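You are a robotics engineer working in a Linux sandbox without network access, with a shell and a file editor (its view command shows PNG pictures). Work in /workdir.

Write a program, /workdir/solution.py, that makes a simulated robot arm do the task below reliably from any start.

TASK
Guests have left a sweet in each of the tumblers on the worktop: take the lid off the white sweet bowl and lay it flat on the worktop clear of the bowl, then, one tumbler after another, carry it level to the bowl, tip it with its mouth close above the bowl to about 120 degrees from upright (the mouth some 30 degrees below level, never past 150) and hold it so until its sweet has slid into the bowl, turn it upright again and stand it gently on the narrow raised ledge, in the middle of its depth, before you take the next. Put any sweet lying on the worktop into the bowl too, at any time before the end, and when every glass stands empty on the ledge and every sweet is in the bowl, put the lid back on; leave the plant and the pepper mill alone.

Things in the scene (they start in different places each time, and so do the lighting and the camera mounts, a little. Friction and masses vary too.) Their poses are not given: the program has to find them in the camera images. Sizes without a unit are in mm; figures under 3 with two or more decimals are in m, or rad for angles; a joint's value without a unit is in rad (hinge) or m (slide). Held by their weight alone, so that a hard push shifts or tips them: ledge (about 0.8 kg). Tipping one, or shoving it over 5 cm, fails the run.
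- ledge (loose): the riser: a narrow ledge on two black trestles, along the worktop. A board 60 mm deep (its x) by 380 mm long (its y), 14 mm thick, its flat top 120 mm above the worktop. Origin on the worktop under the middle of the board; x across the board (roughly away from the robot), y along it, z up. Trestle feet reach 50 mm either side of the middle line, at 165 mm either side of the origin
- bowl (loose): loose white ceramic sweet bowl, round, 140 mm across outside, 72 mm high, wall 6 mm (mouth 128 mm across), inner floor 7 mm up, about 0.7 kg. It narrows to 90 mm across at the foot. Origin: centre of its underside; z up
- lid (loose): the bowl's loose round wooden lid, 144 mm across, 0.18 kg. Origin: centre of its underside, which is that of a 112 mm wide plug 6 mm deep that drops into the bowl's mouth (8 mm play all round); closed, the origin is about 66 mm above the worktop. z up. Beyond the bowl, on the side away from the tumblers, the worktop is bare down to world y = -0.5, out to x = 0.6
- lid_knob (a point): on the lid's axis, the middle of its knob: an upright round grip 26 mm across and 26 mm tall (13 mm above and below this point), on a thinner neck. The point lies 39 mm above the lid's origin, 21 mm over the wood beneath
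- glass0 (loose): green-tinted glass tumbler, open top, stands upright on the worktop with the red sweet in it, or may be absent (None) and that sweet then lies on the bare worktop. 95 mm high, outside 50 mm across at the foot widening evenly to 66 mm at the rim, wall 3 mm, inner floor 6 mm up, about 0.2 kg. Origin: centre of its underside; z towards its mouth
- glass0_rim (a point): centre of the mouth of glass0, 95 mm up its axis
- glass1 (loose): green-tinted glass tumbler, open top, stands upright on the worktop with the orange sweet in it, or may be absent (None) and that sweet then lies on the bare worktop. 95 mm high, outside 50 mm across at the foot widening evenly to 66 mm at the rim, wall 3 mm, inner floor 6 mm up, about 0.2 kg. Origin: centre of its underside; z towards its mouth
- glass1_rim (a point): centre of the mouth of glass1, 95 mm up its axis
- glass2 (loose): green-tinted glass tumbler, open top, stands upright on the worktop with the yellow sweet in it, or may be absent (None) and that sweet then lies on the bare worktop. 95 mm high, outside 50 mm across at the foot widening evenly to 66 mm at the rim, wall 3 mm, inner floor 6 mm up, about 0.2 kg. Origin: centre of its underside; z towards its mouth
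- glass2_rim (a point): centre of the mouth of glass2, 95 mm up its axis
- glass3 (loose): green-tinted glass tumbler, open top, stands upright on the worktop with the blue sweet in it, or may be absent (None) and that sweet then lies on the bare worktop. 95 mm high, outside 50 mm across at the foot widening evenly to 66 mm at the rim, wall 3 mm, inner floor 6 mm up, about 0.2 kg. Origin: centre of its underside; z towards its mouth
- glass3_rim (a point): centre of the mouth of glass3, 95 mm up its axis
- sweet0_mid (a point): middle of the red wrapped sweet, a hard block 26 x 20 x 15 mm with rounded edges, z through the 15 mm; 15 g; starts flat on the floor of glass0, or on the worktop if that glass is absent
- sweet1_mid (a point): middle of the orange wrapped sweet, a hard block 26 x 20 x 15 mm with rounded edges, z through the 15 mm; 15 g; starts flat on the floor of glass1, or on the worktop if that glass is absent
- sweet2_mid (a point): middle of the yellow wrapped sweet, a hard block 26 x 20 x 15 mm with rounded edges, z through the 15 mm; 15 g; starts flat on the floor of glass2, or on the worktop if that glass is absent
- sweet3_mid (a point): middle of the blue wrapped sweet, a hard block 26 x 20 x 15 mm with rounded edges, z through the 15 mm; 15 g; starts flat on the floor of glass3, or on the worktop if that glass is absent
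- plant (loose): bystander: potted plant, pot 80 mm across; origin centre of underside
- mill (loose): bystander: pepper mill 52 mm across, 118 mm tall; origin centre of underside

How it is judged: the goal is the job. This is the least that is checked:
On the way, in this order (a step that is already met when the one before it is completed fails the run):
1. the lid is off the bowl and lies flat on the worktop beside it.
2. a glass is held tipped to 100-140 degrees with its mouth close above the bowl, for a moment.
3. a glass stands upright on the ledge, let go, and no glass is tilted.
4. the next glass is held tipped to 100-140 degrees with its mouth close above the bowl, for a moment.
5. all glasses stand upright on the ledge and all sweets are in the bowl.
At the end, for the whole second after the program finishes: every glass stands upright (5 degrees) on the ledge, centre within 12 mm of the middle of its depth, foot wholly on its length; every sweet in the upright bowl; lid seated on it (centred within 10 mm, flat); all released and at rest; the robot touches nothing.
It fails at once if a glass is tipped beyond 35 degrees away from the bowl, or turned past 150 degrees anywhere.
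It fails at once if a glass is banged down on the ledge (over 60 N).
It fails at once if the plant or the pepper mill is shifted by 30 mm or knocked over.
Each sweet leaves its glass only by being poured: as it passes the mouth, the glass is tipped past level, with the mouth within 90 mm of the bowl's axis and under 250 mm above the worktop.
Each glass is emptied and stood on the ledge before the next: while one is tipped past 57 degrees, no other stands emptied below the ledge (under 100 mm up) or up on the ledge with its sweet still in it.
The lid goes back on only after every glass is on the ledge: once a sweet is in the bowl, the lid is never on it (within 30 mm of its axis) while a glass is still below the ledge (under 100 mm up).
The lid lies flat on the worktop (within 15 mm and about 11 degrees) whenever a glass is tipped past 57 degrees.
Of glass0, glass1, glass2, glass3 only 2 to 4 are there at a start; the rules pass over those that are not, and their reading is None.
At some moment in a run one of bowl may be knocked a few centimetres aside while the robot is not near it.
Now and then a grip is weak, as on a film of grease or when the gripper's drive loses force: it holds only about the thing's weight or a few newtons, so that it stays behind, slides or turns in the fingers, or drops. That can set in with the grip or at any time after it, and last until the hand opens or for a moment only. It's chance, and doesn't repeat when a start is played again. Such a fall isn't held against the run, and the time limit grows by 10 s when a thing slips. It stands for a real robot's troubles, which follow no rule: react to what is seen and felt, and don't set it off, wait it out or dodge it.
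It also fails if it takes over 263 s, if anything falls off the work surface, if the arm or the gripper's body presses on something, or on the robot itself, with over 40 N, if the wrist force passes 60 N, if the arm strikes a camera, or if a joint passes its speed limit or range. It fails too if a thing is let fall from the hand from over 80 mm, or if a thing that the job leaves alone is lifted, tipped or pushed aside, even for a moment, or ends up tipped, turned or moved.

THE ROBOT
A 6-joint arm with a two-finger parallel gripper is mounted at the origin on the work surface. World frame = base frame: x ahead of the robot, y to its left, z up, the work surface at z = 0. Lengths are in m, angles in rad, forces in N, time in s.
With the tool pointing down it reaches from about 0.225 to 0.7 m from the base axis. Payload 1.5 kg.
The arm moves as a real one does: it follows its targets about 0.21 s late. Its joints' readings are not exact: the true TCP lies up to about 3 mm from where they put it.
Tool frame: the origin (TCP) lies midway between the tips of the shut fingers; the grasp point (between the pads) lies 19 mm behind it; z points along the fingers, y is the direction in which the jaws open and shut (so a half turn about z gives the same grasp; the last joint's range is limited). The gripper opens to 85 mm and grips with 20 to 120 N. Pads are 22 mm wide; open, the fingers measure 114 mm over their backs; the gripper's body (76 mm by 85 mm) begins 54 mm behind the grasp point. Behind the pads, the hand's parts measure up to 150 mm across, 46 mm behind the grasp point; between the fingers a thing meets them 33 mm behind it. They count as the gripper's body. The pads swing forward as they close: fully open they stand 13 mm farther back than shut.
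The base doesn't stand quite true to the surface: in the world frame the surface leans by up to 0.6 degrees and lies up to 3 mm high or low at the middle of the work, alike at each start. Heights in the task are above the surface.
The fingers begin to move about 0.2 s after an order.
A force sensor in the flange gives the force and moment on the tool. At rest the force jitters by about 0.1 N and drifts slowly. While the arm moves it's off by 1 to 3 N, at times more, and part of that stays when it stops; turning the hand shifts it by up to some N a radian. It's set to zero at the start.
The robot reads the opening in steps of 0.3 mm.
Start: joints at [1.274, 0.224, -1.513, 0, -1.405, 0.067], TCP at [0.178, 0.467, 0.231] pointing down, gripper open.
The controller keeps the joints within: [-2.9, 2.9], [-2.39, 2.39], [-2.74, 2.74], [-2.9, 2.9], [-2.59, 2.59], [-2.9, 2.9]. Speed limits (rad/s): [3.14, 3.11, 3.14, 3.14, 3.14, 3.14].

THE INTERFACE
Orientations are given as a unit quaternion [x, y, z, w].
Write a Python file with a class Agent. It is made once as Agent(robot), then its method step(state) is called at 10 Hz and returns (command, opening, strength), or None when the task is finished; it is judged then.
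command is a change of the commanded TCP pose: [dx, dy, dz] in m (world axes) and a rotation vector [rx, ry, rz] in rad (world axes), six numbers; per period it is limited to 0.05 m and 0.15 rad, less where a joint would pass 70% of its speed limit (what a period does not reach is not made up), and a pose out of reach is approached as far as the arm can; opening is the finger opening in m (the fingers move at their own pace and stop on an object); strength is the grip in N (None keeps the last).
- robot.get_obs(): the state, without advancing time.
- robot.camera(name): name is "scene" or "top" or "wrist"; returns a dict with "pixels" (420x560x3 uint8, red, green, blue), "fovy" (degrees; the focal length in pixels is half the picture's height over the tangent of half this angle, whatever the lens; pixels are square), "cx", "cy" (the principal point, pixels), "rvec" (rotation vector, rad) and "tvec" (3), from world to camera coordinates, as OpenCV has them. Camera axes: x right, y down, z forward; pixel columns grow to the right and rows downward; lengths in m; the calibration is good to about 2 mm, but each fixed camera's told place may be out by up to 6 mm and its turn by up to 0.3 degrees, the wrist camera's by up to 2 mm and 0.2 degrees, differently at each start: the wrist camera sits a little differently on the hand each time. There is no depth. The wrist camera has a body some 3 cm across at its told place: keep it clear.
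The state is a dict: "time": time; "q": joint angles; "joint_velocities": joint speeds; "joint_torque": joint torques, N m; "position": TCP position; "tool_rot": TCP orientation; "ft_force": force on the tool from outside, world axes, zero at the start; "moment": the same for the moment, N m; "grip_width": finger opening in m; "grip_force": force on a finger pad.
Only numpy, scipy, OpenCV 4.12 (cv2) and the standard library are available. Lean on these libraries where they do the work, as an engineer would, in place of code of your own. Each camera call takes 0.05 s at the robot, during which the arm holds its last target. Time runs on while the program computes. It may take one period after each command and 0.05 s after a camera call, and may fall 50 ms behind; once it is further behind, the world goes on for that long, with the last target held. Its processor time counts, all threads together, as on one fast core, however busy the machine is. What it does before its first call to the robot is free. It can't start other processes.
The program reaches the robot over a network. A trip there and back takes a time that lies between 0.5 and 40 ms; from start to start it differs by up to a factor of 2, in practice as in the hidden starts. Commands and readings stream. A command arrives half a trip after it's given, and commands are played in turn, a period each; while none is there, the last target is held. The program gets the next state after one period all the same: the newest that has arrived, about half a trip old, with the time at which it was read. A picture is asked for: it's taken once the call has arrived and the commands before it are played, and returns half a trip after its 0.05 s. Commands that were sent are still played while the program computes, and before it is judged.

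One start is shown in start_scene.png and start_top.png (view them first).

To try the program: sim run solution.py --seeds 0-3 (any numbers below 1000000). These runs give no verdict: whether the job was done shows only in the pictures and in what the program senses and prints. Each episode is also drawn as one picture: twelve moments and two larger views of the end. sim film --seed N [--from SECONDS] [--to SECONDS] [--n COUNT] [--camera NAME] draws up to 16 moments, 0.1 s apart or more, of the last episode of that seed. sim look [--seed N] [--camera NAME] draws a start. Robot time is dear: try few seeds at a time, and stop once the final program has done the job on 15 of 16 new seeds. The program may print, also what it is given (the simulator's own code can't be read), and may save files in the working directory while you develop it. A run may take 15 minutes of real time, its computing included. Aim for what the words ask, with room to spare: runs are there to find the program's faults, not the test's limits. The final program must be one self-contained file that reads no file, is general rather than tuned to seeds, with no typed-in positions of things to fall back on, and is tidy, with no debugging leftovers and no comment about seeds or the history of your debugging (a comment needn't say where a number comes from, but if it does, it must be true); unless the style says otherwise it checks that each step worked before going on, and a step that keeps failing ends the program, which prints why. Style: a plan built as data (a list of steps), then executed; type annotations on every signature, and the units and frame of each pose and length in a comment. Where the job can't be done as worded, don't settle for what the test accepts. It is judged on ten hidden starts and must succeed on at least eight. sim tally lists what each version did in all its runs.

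View /workdir/start_scene.png

View /workdir/start_top.png

```bash
cd /workdir; ls -la; sim --help; sim run --help; sim look --help; sim film --help; nproc; python3 -c "import matplotlib; print(matplotlib.__version__)"; python3 --version
```

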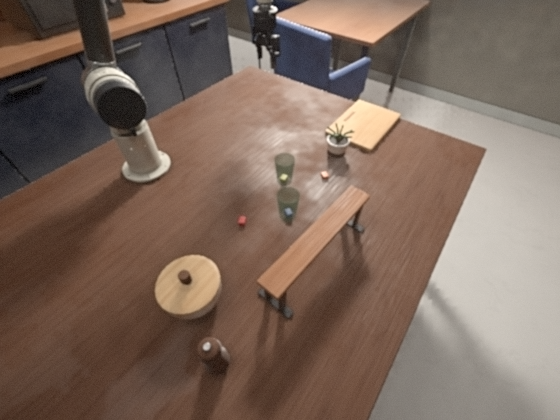

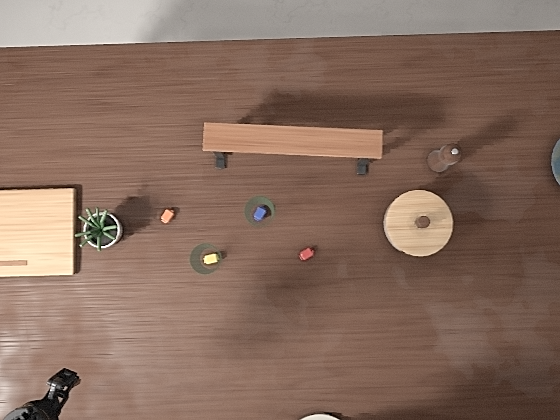

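```text
total 616
drwxr-xr-x  3 agent agent   4096 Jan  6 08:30 .
drwxr-xr-x 23 root  root    4096 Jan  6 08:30 ..
drwxr-xr-x  2 agent agent   4096 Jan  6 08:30 pics
-rw-r--r--  1 agent agent 317215 Jan  1  1970 start_scene.png
-rw-r--r--  1 agent agent 298142 Jan  1  1970 start_top.png
usage: sim [-h] {run,look,film,tally} ...

positional arguments:
  {run,look,film,tally}

options:
  -h, --help            show this help message and exit
usage: sim run [-h] [--seeds SEEDS] [--film] program

positional arguments:
  program

options:
  -h, --help     show this help message and exit
  --seeds SEEDS
  --film
usage: sim look [-h] [--seed SEED] [--camera CAMERA]

options:
  -h, --help       show this help message and exit
  --seed SEED
  --camera CAMERA
usage: sim film [-h] [--seed SEED] [--from START] [--to STOP] [--n N]
                [--camera CAMERA]

options:
  -h, --help       show this help message and exit
  --seed SEED
  --from START
  --to STOP
  --n N
  --camera CAMERA
4
Python 3.13.15
Traceback (most recent call last):
  File "<string>", line 1, in <module>
    import matplotlib; print(matplotlib.__version__)
    ^^^^^^^^^^^^^^^^^
ModuleNotFoundError: No module named 'matplotlib'
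```

```bash
cd /workdir; for s in 1 2; do sim look --seed $s; done; sim look --seed 1 --camera wrist; ls -la pics; sim tally
```

```text
picture: /workdir/pics/look_1.png
picture: /workdir/pics/look_2.png
picture: /workdir/pics/look_3.png
total 892
drwxr-xr-x 2 agent agent   4096 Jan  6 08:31 .
drwxr-xr-x 3 agent agent   4096 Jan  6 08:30 ..
-rw-r--r-- 1 agent agent 309963 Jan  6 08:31 look_1.png
-rw-r--r-- 1 agent agent 314386 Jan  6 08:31 look_2.png
-rw-r--r-- 1 agent agent 278043 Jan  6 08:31 look_3.png
no runs yet
```

View /workdir/pics/look_1.png

View /workdir/pics/look_3.png

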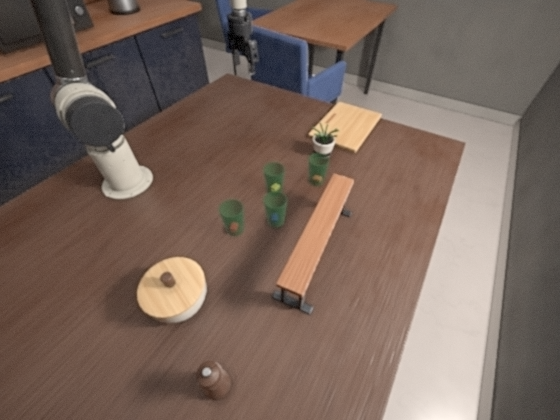

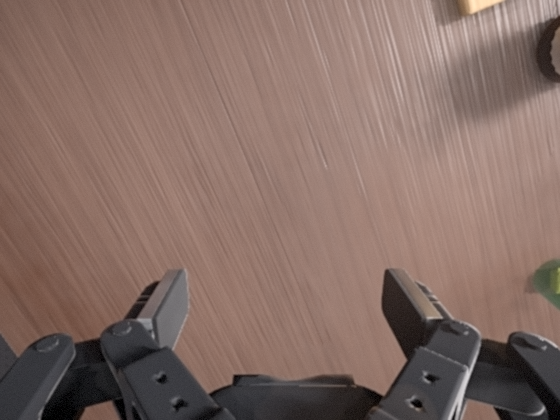

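```bash
mkdir -p /workdir/dev/data; cd /workdir; cat > dev/probe0.py <<'E'
import pickle, os, time, numpy as np
class Agent:
    def __init__(s, robot):
        s.r=robot
    def step(s, st):
        d={n:s.r.camera(n) for n in ("scene","top","wrist")}
        d['st']=st
        n=len(os.listdir('/workdir/dev/data'))
        pickle.dump(d,open(f'/workdir/dev/data/start_{n:02d}.pkl','wb'))
        if n==0:
            print(st)
        for k in ("scene","top","wrist"): print(k,{a:np.round(b,3) for a,b in d[k].items() if a!='pixels'})
        return None
E
time sim run dev/probe0.py --seeds 0-0; ls dev/data pics
```

```text
seed 0: ran (1.5 s)
  peaks (forces smoothed over 0.04 s; joint_speed as a share of its limit): {'wrist_N': 0.02, 'joint_speed': 0.0}
  printed:
    {'time': 0.0, 'q': array([ 1.27359405e+00,  2.24353289e-01, -1.51386472e+00,  1.13815097e-04,
           -1.40460372e+00,  6.65845444e-02]), 'joint_velocities': array([ 5.48818086e-04, -1.47203448e-04, -3.07805165e-04, -3.13423844e-05,
           -4.40570683e-04, -8.60809790e-05]), 'joint_torque': array([ 4.86948109e-03, -2.50327006e+01,  1.70400905e+01, -5.79535548e-01,
            1.65416616e-02,  3.20752167e-03]), 'position': array([0.17782695, 0.46702162, 0.23072199]), 'tool_rot': array([ 8.23356824e-01,  5.67523709e-01, -5.16506335e-04,  3.37679368e-04]), 'ft_force': array([0., 0., 0.]), 'moment': array([-5.06505935e-05, -7.12670032e-04,  4.31101514e-04]), 'grip_force': 0.0, 'grip_width': 0.085362}
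    scene {'fovy': np.float64(73.172), 'cx': np.float64(282.08), 'cy': np.float64(210.765), 'rvec': array([ 2.406,  0.698, -0.244]), 'tvec': array([-0.516, -0.121,  0.982])}
    top {'fovy': np.float64(43.263), 'cx': np.float64(272.812), 'cy': np.float64(202.556), 'rvec': array([ 2.168, -2.183,  0.121]), 'tvec': array([0.083, 0.571, 1.176])}
    wrist {'fovy': np.float64(64.487), 'cx': np.float64(273.814), 'cy': np.float64(206.844), 'rvec': array([-2.793,  0.514,  0.081]), 'tvec': array([0.006, 0.438, 0.529])}
1 run
dev/data:
start_00.pkl

pics:
look_1.png
look_2.png
look_3.png

real	0m2.540s
user	0m0.023s
sys	0m0.008s
```

```bash
cd /workdir; sim run dev/probe0.py --seeds 1-15 | grep -v peaks | grep -v printed | head -70; cat > dev/mont.py <<'E'
import pickle,cv2,numpy as np,glob
fs=sorted(glob.glob('/workdir/dev/data/start_*.pkl'))
for cam in ('top','scene'):
    ims=[pickle.load(open(f,'rb'))[cam]['pixels'][:,:,::-1] for f in fs]
    cv2.imwrite(f'/workdir/dev/m_{cam}.png',np.vstack([np.hstack(ims[i*4:i*4+4]) for i in range(4)]))
E
python3 dev/mont.py
```

View /workdir/dev/m_top.png

View /workdir/dev/m_scene.png

```text
seed 1: ran (1.49 s)
    scene {'fovy': np.float64(73.172), 'cx': np.float64(282.08), 'cy': np.float64(210.765), 'rvec': array([ 2.356,  0.66 , -0.243]), 'tvec': array([-0.526, -0.099,  0.961])}
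    top {'fovy': np.float64(43.263), 'cx': np.float64(272.812), 'cy': np.float64(202.556), 'rvec': array([ 2.147, -2.19 ,  0.127]), 'tvec': array([0.105, 0.566, 1.193])}
    wrist {'fovy': np.float64(64.487), 'cx': np.float64(273.814), 'cy': np.float64(206.844), 'rvec': array([-2.793,  0.514,  0.081]), 'tvec': array([0.006, 0.438, 0.529])}
seed 2: ran (1.5 s)
    scene {'fovy': np.float64(73.172), 'cx': np.float64(282.08), 'cy': np.float64(210.765), 'rvec': array([ 2.411,  0.71 , -0.266]), 'tvec': array([-0.516, -0.139,  0.984])}
    top {'fovy': np.float64(43.263), 'cx': np.float64(272.812), 'cy': np.float64(202.556), 'rvec': array([ 2.202, -2.166,  0.152]), 'tvec': array([0.07 , 0.576, 1.202])}
    wrist {'fovy': np.float64(64.487), 'cx': np.float64(273.814), 'cy': np.float64(206.844), 'rvec': array([-2.793,  0.514,  0.081]), 'tvec': array([0.006, 0.438, 0.529])}
seed 3: ran (1.49 s)
    scene {'fovy': np.float64(73.172), 'cx': np.float64(282.08), 'cy': np.float64(210.765), 'rvec': array([ 2.398,  0.708, -0.255]), 'tvec': array([-0.516, -0.139,  0.989])}
    top {'fovy': np.float64(43.263), 'cx': np.float64(272.812), 'cy': np.float64(202.556), 'rvec': array([ 2.209, -2.158,  0.081]), 'tvec': array([0.092, 0.553, 1.216])}
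    wrist {'fovy': np.float64(64.487), 'cx': np.float64(273.814), 'cy': np.float64(206.844), 'rvec': array([-2.793,  0.514,  0.081]), 'tvec': array([0.006, 0.438, 0.529])}
seed 4: ran (1.48 s)
    scene {'fovy': np.float64(73.172), 'cx': np.float64(282.08), 'cy': np.float64(210.765), 'rvec': array([ 2.365,  0.727, -0.28 ]), 'tvec': array([-0.507, -0.103,  0.988])}
    top {'fovy': np.float64(43.263), 'cx': np.float64(272.812), 'cy': np.float64(202.556), 'rvec': array([ 2.173, -2.148,  0.115]), 'tvec': array([0.092, 0.574, 1.193])}
    wrist {'fovy': np.float64(64.487), 'cx': np.float64(273.814), 'cy': np.float64(206.844), 'rvec': array([-2.793,  0.514,  0.081]), 'tvec': array([0.006, 0.438, 0.529])}
seed 5: ran (1.47 s)
    scene {'fovy': np.float64(73.172), 'cx': np.float64(282.08), 'cy': np.float64(210.765), 'rvec': array([ 2.389,  0.676, -0.228]), 'tvec': array([-0.535, -0.117,  0.971])}
    top {'fovy': np.float64(43.263), 'cx': np.float64(272.812), 'cy': np.float64(202.556), 'rvec': array([ 2.169, -2.201,  0.134]), 'tvec': array([0.09 , 0.559, 1.193])}
    wrist {'fovy': np.float64(64.487), 'cx': np.float64(273.814), 'cy': np.float64(206.844), 'rvec': array([-2.793,  0.514,  0.081]), 'tvec': array([0.006, 0.438, 0.529])}
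seed 6: ran (1.47 s)
    scene {'fovy': np.float64(73.172), 'cx': np.float64(282.08), 'cy': np.float64(210.765), 'rvec': array([ 2.386,  0.676, -0.241]), 'tvec': array([-0.526, -0.102,  0.977])}
    top {'fovy': np.float64(43.263), 'cx': np.float64(272.812), 'cy': np.float64(202.556), 'rvec': array([ 2.198, -2.169,  0.104]), 'tvec': array([0.069, 0.574, 1.198])}
    wrist {'fovy': np.float64(64.487), 'cx': np.float64(273.814), 'cy': np.float64(206.844), 'rvec': array([-2.793,  0.514,  0.081]), 'tvec': array([0.006, 0.438, 0.529])}
seed 7: ran (1.49 s)
    scene {'fovy': np.float64(73.172), 'cx': np.float64(282.08), 'cy': np.float64(210.765), 'rvec': array([ 2.403,  0.615, -0.251]), 'tvec': array([-0.527, -0.1  ,  0.951])}
    top {'fovy': np.float64(43.263), 'cx': np.float64(272.812), 'cy': np.float64(202.556), 'rvec': array([ 2.192, -2.128,  0.115]), 'tvec': array([0.087, 0.569, 1.174])}
    wrist {'fovy': np.float64(64.487), 'cx': np.float64(273.814), 'cy': np.float64(206.844), 'rvec': array([-2.793,  0.514,  0.081]), 'tvec': array([0.006, 0.438, 0.529])}
seed 8: ran (1.49 s)
    scene {'fovy': np.float64(73.172), 'cx': np.float64(282.08), 'cy': np.float64(210.765), 'rvec': array([ 2.34 ,  0.756, -0.298]), 'tvec': array([-0.491, -0.131,  0.994])}
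    top {'fovy': np.float64(43.263), 'cx': np.float64(272.812), 'cy': np.float64(202.556), 'rvec': array([ 2.222, -2.169,  0.129]), 'tvec': array([0.057, 0.569, 1.203])}
    wrist {'fovy': np.float64(64.487), 'cx': np.float64(273.814), 'cy': np.float64(206.844), 'rvec': array([-2.793,  0.514,  0.081]), 'tvec': array([0.006, 0.438, 0.529])}
seed 9: ran (1.48 s)
    scene {'fovy': np.float64(73.172), 'cx': np.float64(282.08), 'cy': np.float64(210.765), 'rvec': array([ 2.375,  0.668, -0.241]), 'tvec': array([-0.542, -0.095,  0.956])}
    top {'fovy': np.float64(43.263), 'cx': np.float64(272.812), 'cy': np.float64(202.556), 'rvec': array([ 2.142, -2.199,  0.133]), 'tvec': array([0.101, 0.576, 1.197])}
    wrist {'fovy': np.float64(64.487), 'cx': np.float64(273.814), 'cy': np.float64(206.844), 'rvec': array([-2.793,  0.514,  0.081]), 'tvec': array([0.006, 0.438, 0.529])}
seed 10: ran (1.49 s)
    scene {'fovy': np.float64(73.172), 'cx': np.float64(282.08), 'cy': np.float64(210.765), 'rvec': array([ 2.419,  0.648, -0.221]), 'tvec': array([-0.553, -0.113,  0.952])}
    top {'fovy': np.float64(43.263), 'cx': np.float64(272.812), 'cy': np.float64(202.556), 'rvec': array([ 2.226, -2.171,  0.084]), 'tvec': array([0.062, 0.548, 1.228])}
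    wrist {'fovy': np.float64(64.487), 'cx': np.float64(273.814), 'cy': np.float64(206.844), 'rvec': array([-2.793,  0.514,  0.081]), 'tvec': array([0.006, 0.438, 0.529])}
seed 11: ran (1.48 s)
    scene {'fovy': np.float64(73.172), 'cx': np.float64(282.08), 'cy': np.float64(210.765), 'rvec': array([ 2.397,  0.736, -0.259]), 'tvec': array([-0.497, -0.129,  0.97 ])}
    top {'fovy': np.float64(43.263), 'cx': np.float64(272.812), 'cy': np.float64(202.556), 'rvec': array([ 2.16 , -2.174,  0.105]), 'tvec': array([0.105, 0.566, 1.206])}
    wrist {'fovy': np.float64(64.487), 'cx': np.float64(273.814), 'cy': np.float64(206.844), 'rvec': array([-2.793,  0.514,  0.081]), 'tvec': array([0.006, 0.438, 0.529])}
seed 12: ran (1.48 s)
    scene {'fovy': np.float64(73.172), 'cx': np.float64(282.08), 'cy': np.float64(210.765), 'rvec': array([ 2.403,  0.735, -0.237]), 'tvec': array([-0.516, -0.144,  0.979])}
    top {'fovy': np.float64(43.263), 'cx': np.float64(272.812), 'cy': np.float64(202.556), 'rvec': array([ 2.189, -2.178,  0.13 ]), 'tvec': array([0.079, 0.57 , 1.194])}
    wrist {'fovy': np.float64(64.487), 'cx': np.float64(273.814), 'cy': np.float64(206.844), 'rvec': array([-2.793,  0.514,  0.081]), 'tvec': array([0.006, 0.438, 0.529])}
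seed 13: ran (1.49 s)
    scene {'fovy': np.float64(73.172), 'cx': np.float64(282.08), 'cy': np.float64(210.765), 'rvec': array([ 2.362,  0.74 , -0.283]), 'tvec': array([-0.498, -0.118,  1.003])}
    top {'fovy': np.float64(43.263), 'cx': np.float64(272.812), 'cy': np.float64(202.556), 'rvec': array([ 2.173, -2.195,  0.095]), 'tvec': array([0.098, 0.566, 1.213])}
    wrist {'fovy': np.float64(64.487), 'cx': np.float64(273.814), 'cy': np.float64(206.844), 'rvec': array([-2.793,  0.514,  0.081]), 'tvec': array([0.006, 0.438, 0.529])}
seed 14: ran (1.48 s)
    scene {'fovy': np.float64(73.172), 'cx': np.float64(282.08), 'cy': np.float64(210.765), 'rvec': array([ 2.374,  0.693, -0.232]), 'tvec': array([-0.539, -0.124,  0.973])}
    top {'fovy': np.float64(43.263), 'cx': np.float64(272.812), 'cy': np.float64(202.556), 'rvec': array([ 2.222, -2.17 ,  0.092]), 'tvec': array([0.07 , 0.548, 1.213])}
    wrist {'fovy': np.float64(64.487), 'cx': np.float64(273.814), 'cy': np.float64(206.844), 'rvec': array([-2.793,  0.514,  0.081]), 'tvec': array([0.006, 0.438, 0.529])}
seed 15: ran (1.5 s)
    scene {'fovy': np.float64(73.172), 'cx': np.float64(282.08), 'cy': np.float64(210.765), 'rvec': array([ 2.362,  0.656, -0.222]), 'tvec': array([-0.539, -0.102,  0.962])}
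    top {'fovy': np.float64(43.263), 'cx': np.float64(272.812), 'cy': np.float64(202.556), 'rvec': array([ 2.193, -2.156,  0.106]), 'tvec': array([0.096, 0.559, 1.206])}
    wrist {'fovy': np.float64(64.487), 'cx': np.float64(273.814), 'cy': np.float64(206.844), 'rvec': array([-2.793,  0.514,  0.081]), 'tvec': array([0.006, 0.438, 0.529])}
15 run
```

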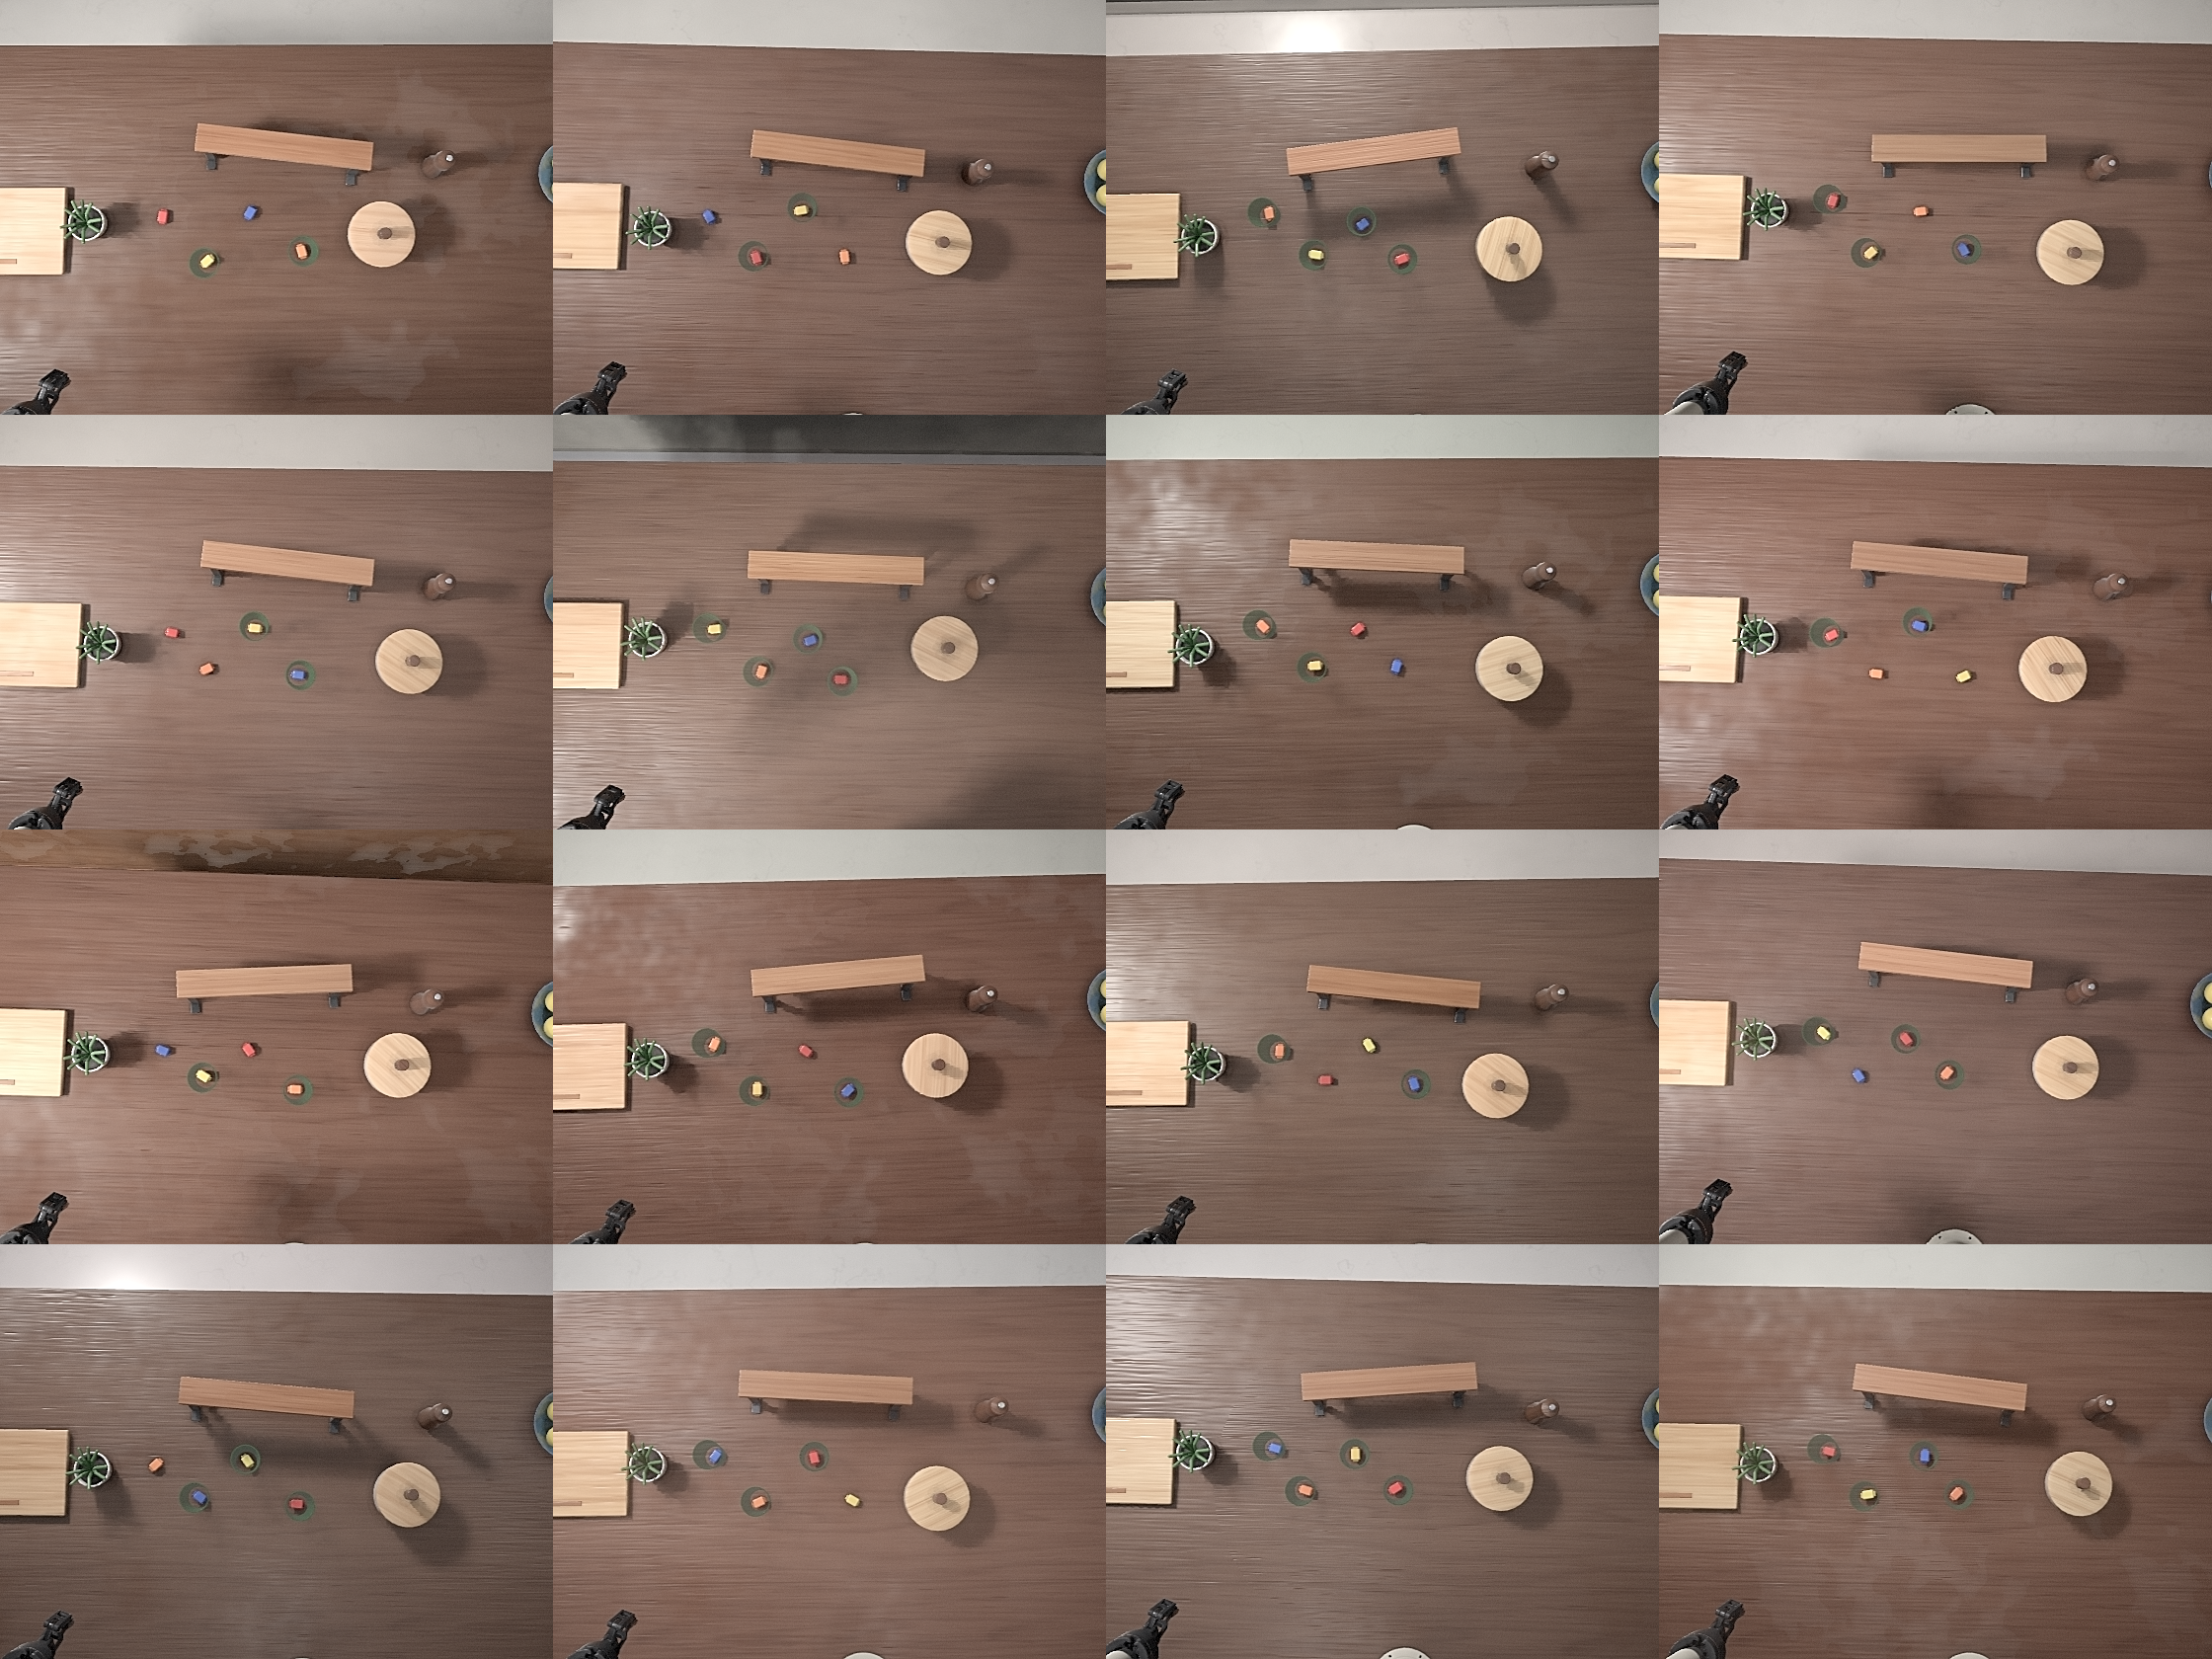

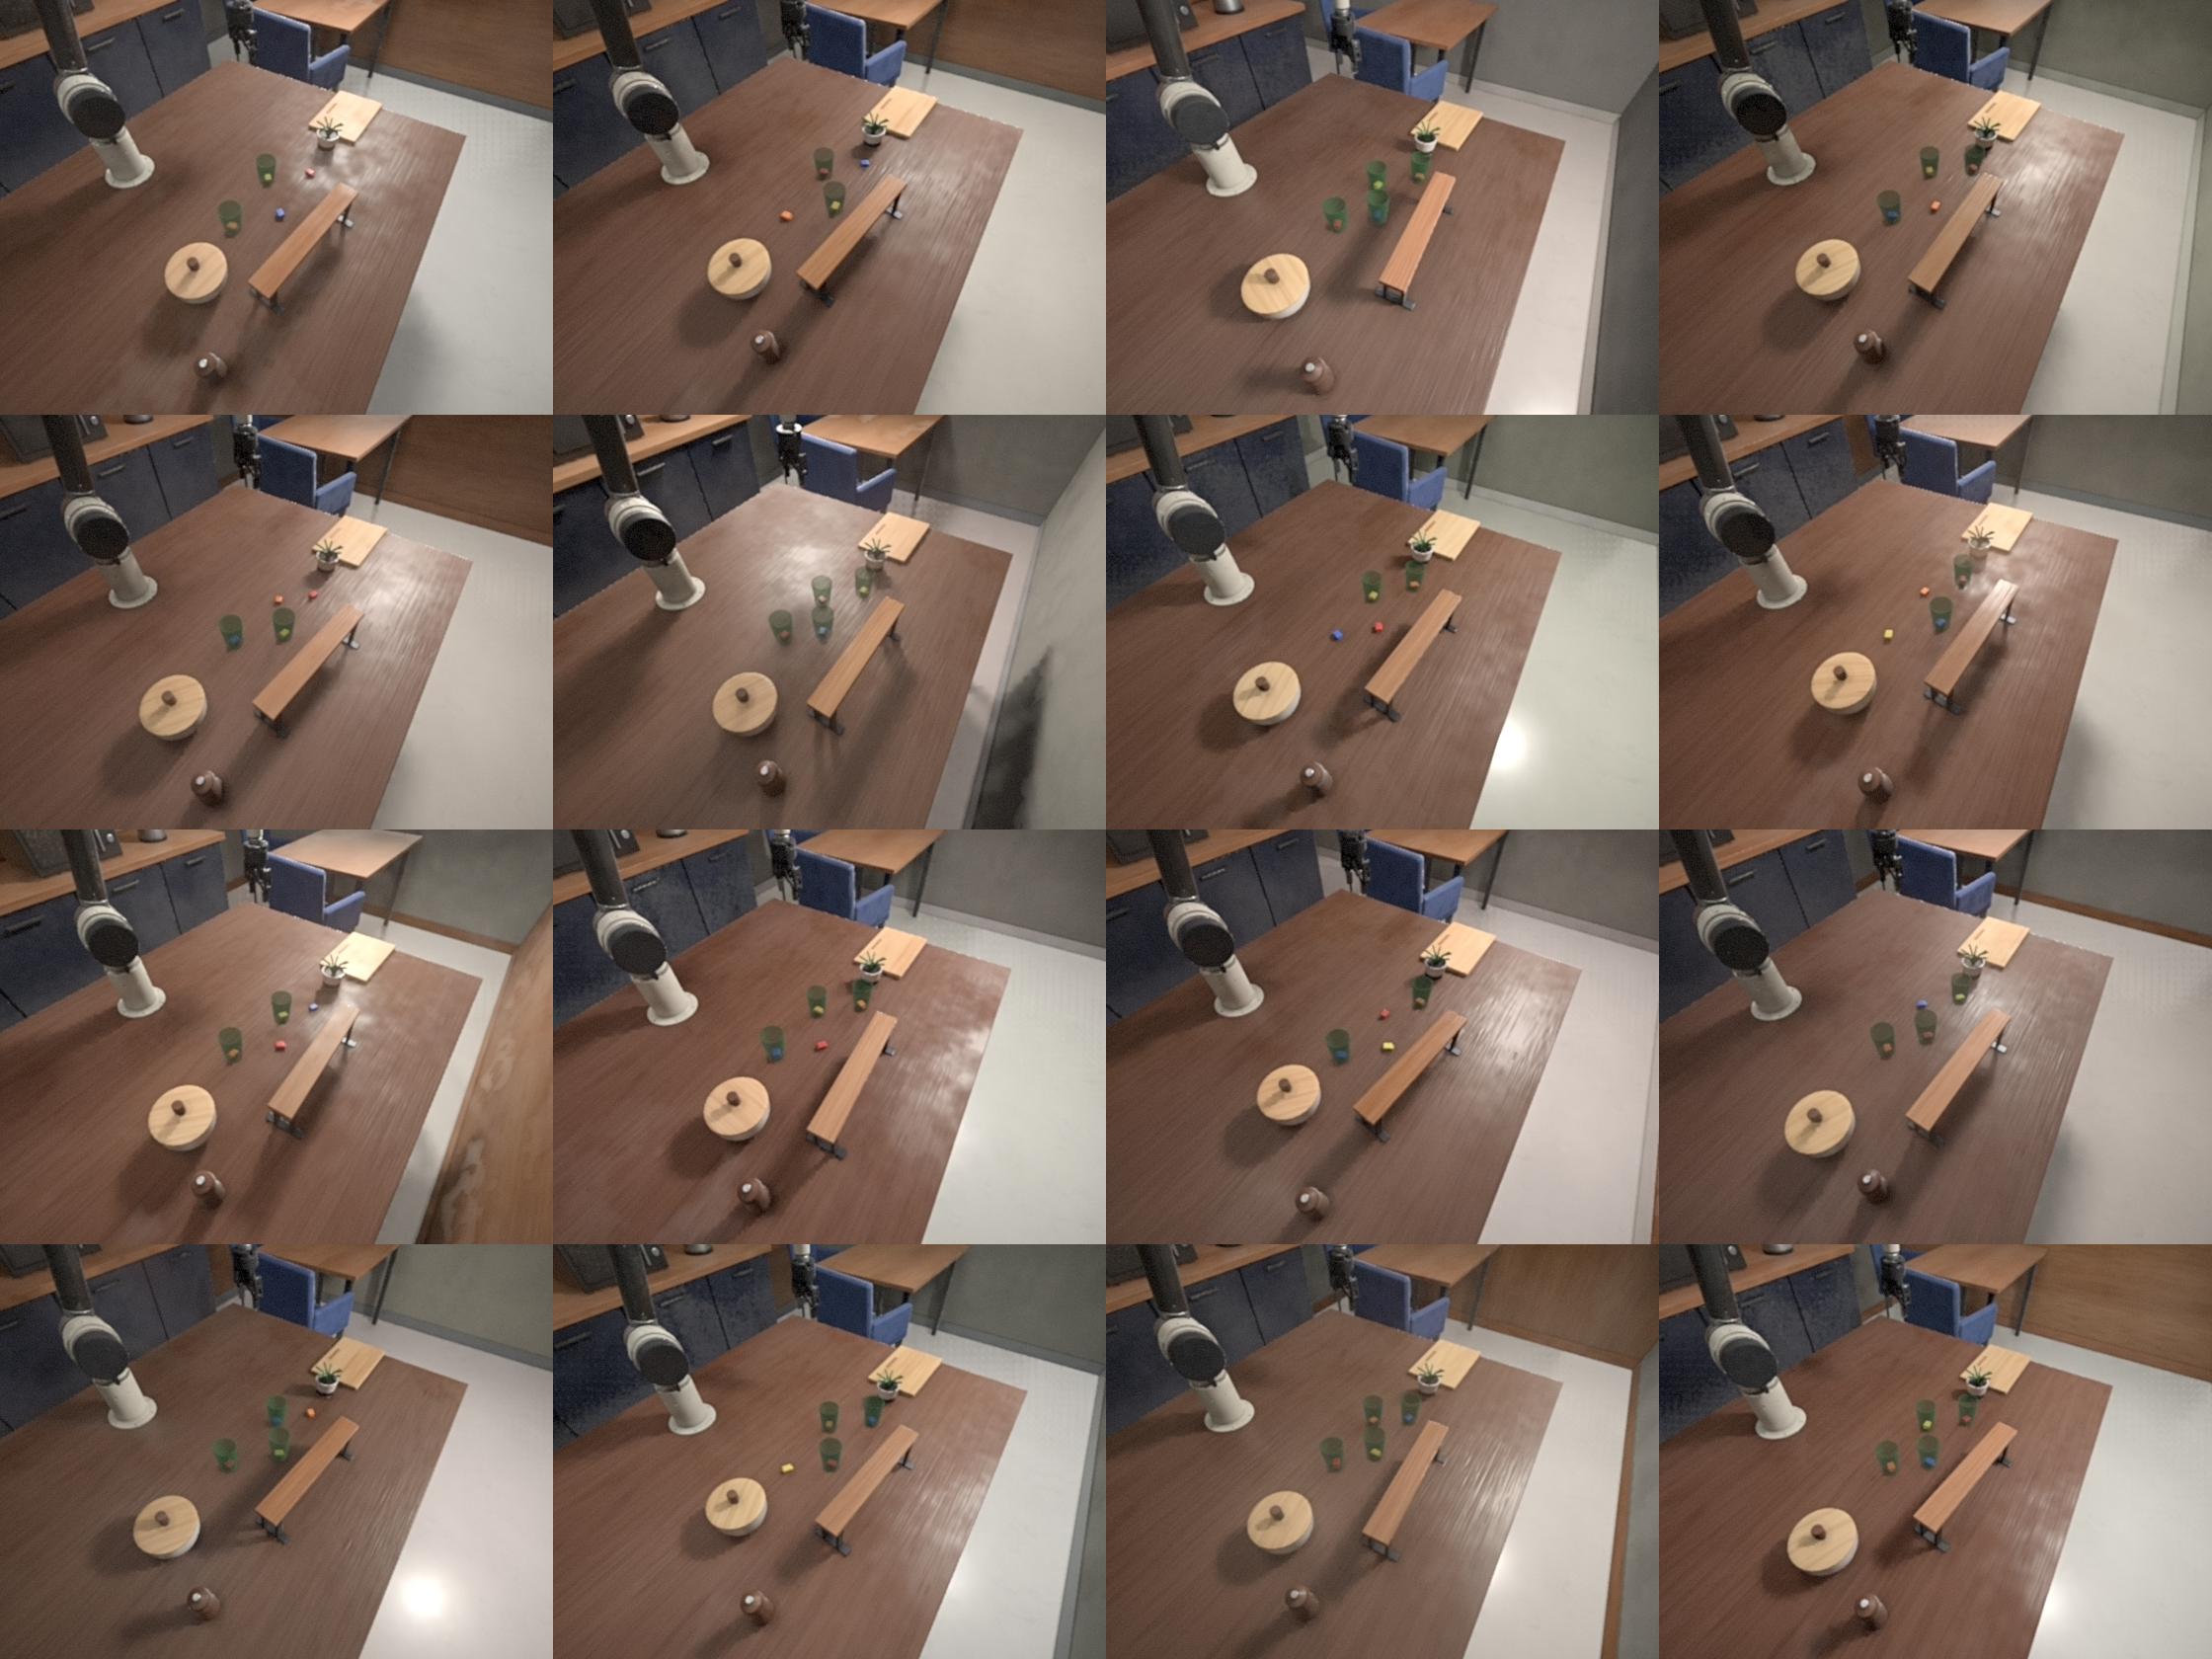

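```bash
cd /workdir; cat > dev/u.py <<'E'
import pickle,cv2,numpy as np,glob
from scipy.spatial.transform import Rotation as R
def load(f): return pickle.load(open(f,'rb'))
def back(c,u,v,z):
    f=210/np.tan(np.radians(c['fovy'])/2); Rm=R.from_rotvec(c['rvec']).as_matrix(); o=-Rm.T@c['tvec']
    d=Rm.T@np.array([(u-c['cx'])/f,(v-c['cy'])/f,1]); return o+d*(z-o[2])/d[2]
def campos(c):
    Rm=R.from_rotvec(c['rvec']).as_matrix(); return -Rm.T@c['tvec'],Rm.T
E
python3 - <<'E'
import sys; sys.path.insert(0,'dev')
from u import *
np.set_printoptions(precision=4,suppress=True)
d=load('dev/data/start_00.pkl')
for k in ('top','scene','wrist'): print(k,*campos(d[k]))
Rt=R.from_quat(d['st']['tool_rot']).as_matrix();o,Rc=campos(d['wrist'])
print(Rt,Rt.T@(o-d['st']['position']),Rt.T@Rc)
s=560/553
for n,u,v,z in [('red',163,216,.01),('blue',250,212,.01),('y',207,261,.01),('o',302,251,.01),('lid',381,234,.08),('l1',196,137,.12),('l2',372,156,.12),('mill',436,165,0.02),('plant',88,221,.06)]:
    print(n,back(d['top'],u*s,v*s,z))
E
cat > dev/probe1.py <<'E'
import pickle, numpy as np
from scipy.spatial.transform import Rotation as R
def down(yaw,tilt=0,roll=0):
    return R.from_euler('z',yaw)*R.from_euler('y',-tilt)*R.from_quat([0,1,0,0])*R.from_euler('z',roll)
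class Agent:
    def __init__(s, robot):
        s.r=robot; s.g=s.run(); s.log=[]; s.pics=[]
    def go(s,p,r,op=.085,v=.025,w=.1):
        p=np.array(p); n=int(max(np.linalg.norm(p-s.p)/v,(r*s.R.inv()).magnitude()/w,1)*1.5)+1
        dp=p-s.p; dr=(r*s.R.inv()).as_rotvec(); u=np.linspace(0,1,n+1); u=np.diff(u*u*(3-2*u))
        for k in u:
            s.cmd=np.r_[dp*k,dr*k]; yield s.cmd,op,40
        s.p=p;s.R=r
        for i in range(6):
            s.cmd=np.zeros(6); yield s.cmd,op,40
        s.pics.append({**{n:s.r.camera(n) for n in ("scene","top","wrist")},'st':s.st})
        print(s.st['time'],np.round(s.st['q'],2),np.round(s.st['position']-p,4),np.round((R.from_quat(s.st['tool_rot'])*r.inv()).as_rotvec(),4),s.st['ft_force'].round(2))
    def run(s):
        s.p=s.st['position'].copy(); s.R=R.from_quat(s.st['tool_rot'])
        print((s.R*down(0).inv()).as_rotvec())
        y0=(s.R*down(0).inv()).as_rotvec()[2]
        yield from s.go([.36,.2,.27],down(y0*.75))
        yield from s.go([.36,.05,.27],down(y0*.5))
        yield from s.go([.36,-.2,.27],down(0))
        yield from s.go([.45,0,.3],down(0,.6))
        yield from s.go([.45,0,.3],down(.5,.9,.5),.05)
        yield from s.go([.45,-.1,.3],down(-.5,.9,-.5),.0)
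    def step(s, st):
        s.st=st
        try: c=next(s.g)
        except StopIteration:
            pickle.dump((s.log,s.pics),open('/workdir/dev/probe1.pkl','wb')); return None
        s.log.append((st,c)); return c
E
```

```text
top [0.4514 0.0931 1.2263] [[-0.0073 -0.995   0.0999]
 [-0.9999  0.0062 -0.0117]
 [ 0.0111 -0.1    -0.9949]]
scene [ 0.8103 -0.3052  0.7037] [[ 0.8436  0.4236 -0.3299]
 [ 0.5369 -0.6717  0.5105]
 [-0.0054 -0.6078 -0.7941]]
wrist [0.1998 0.5412 0.3726] [[ 0.9344 -0.3393 -0.1084]
 [-0.3562 -0.8912 -0.281 ]
 [-0.0012  0.3011 -0.9536]]
[[ 0.3558  0.9345 -0.0005]
 [ 0.9345 -0.3558 -0.0011]
 [-0.0012 -0.     -1.    ]] [ 0.077  -0.0058 -0.1419] [[-0.0004 -0.954  -0.3   ]
 [ 1.      0.     -0.0013]
 [ 0.0012 -0.3     0.954 ]]
red [0.5378 0.3264 0.01  ]
blue [0.5458 0.1242 0.01  ]
y [0.4331 0.2238 0.01  ]
o [0.4544 0.0041 0.01  ]
lid [ 0.4901 -0.1648  0.08  ]
l1 [0.6997 0.2368 0.12  ]
l2 [ 0.6563 -0.1412  0.12  ]
mill [ 0.6526 -0.3121  0.02  ]
plant [0.5242 0.4831 0.06  ]
```

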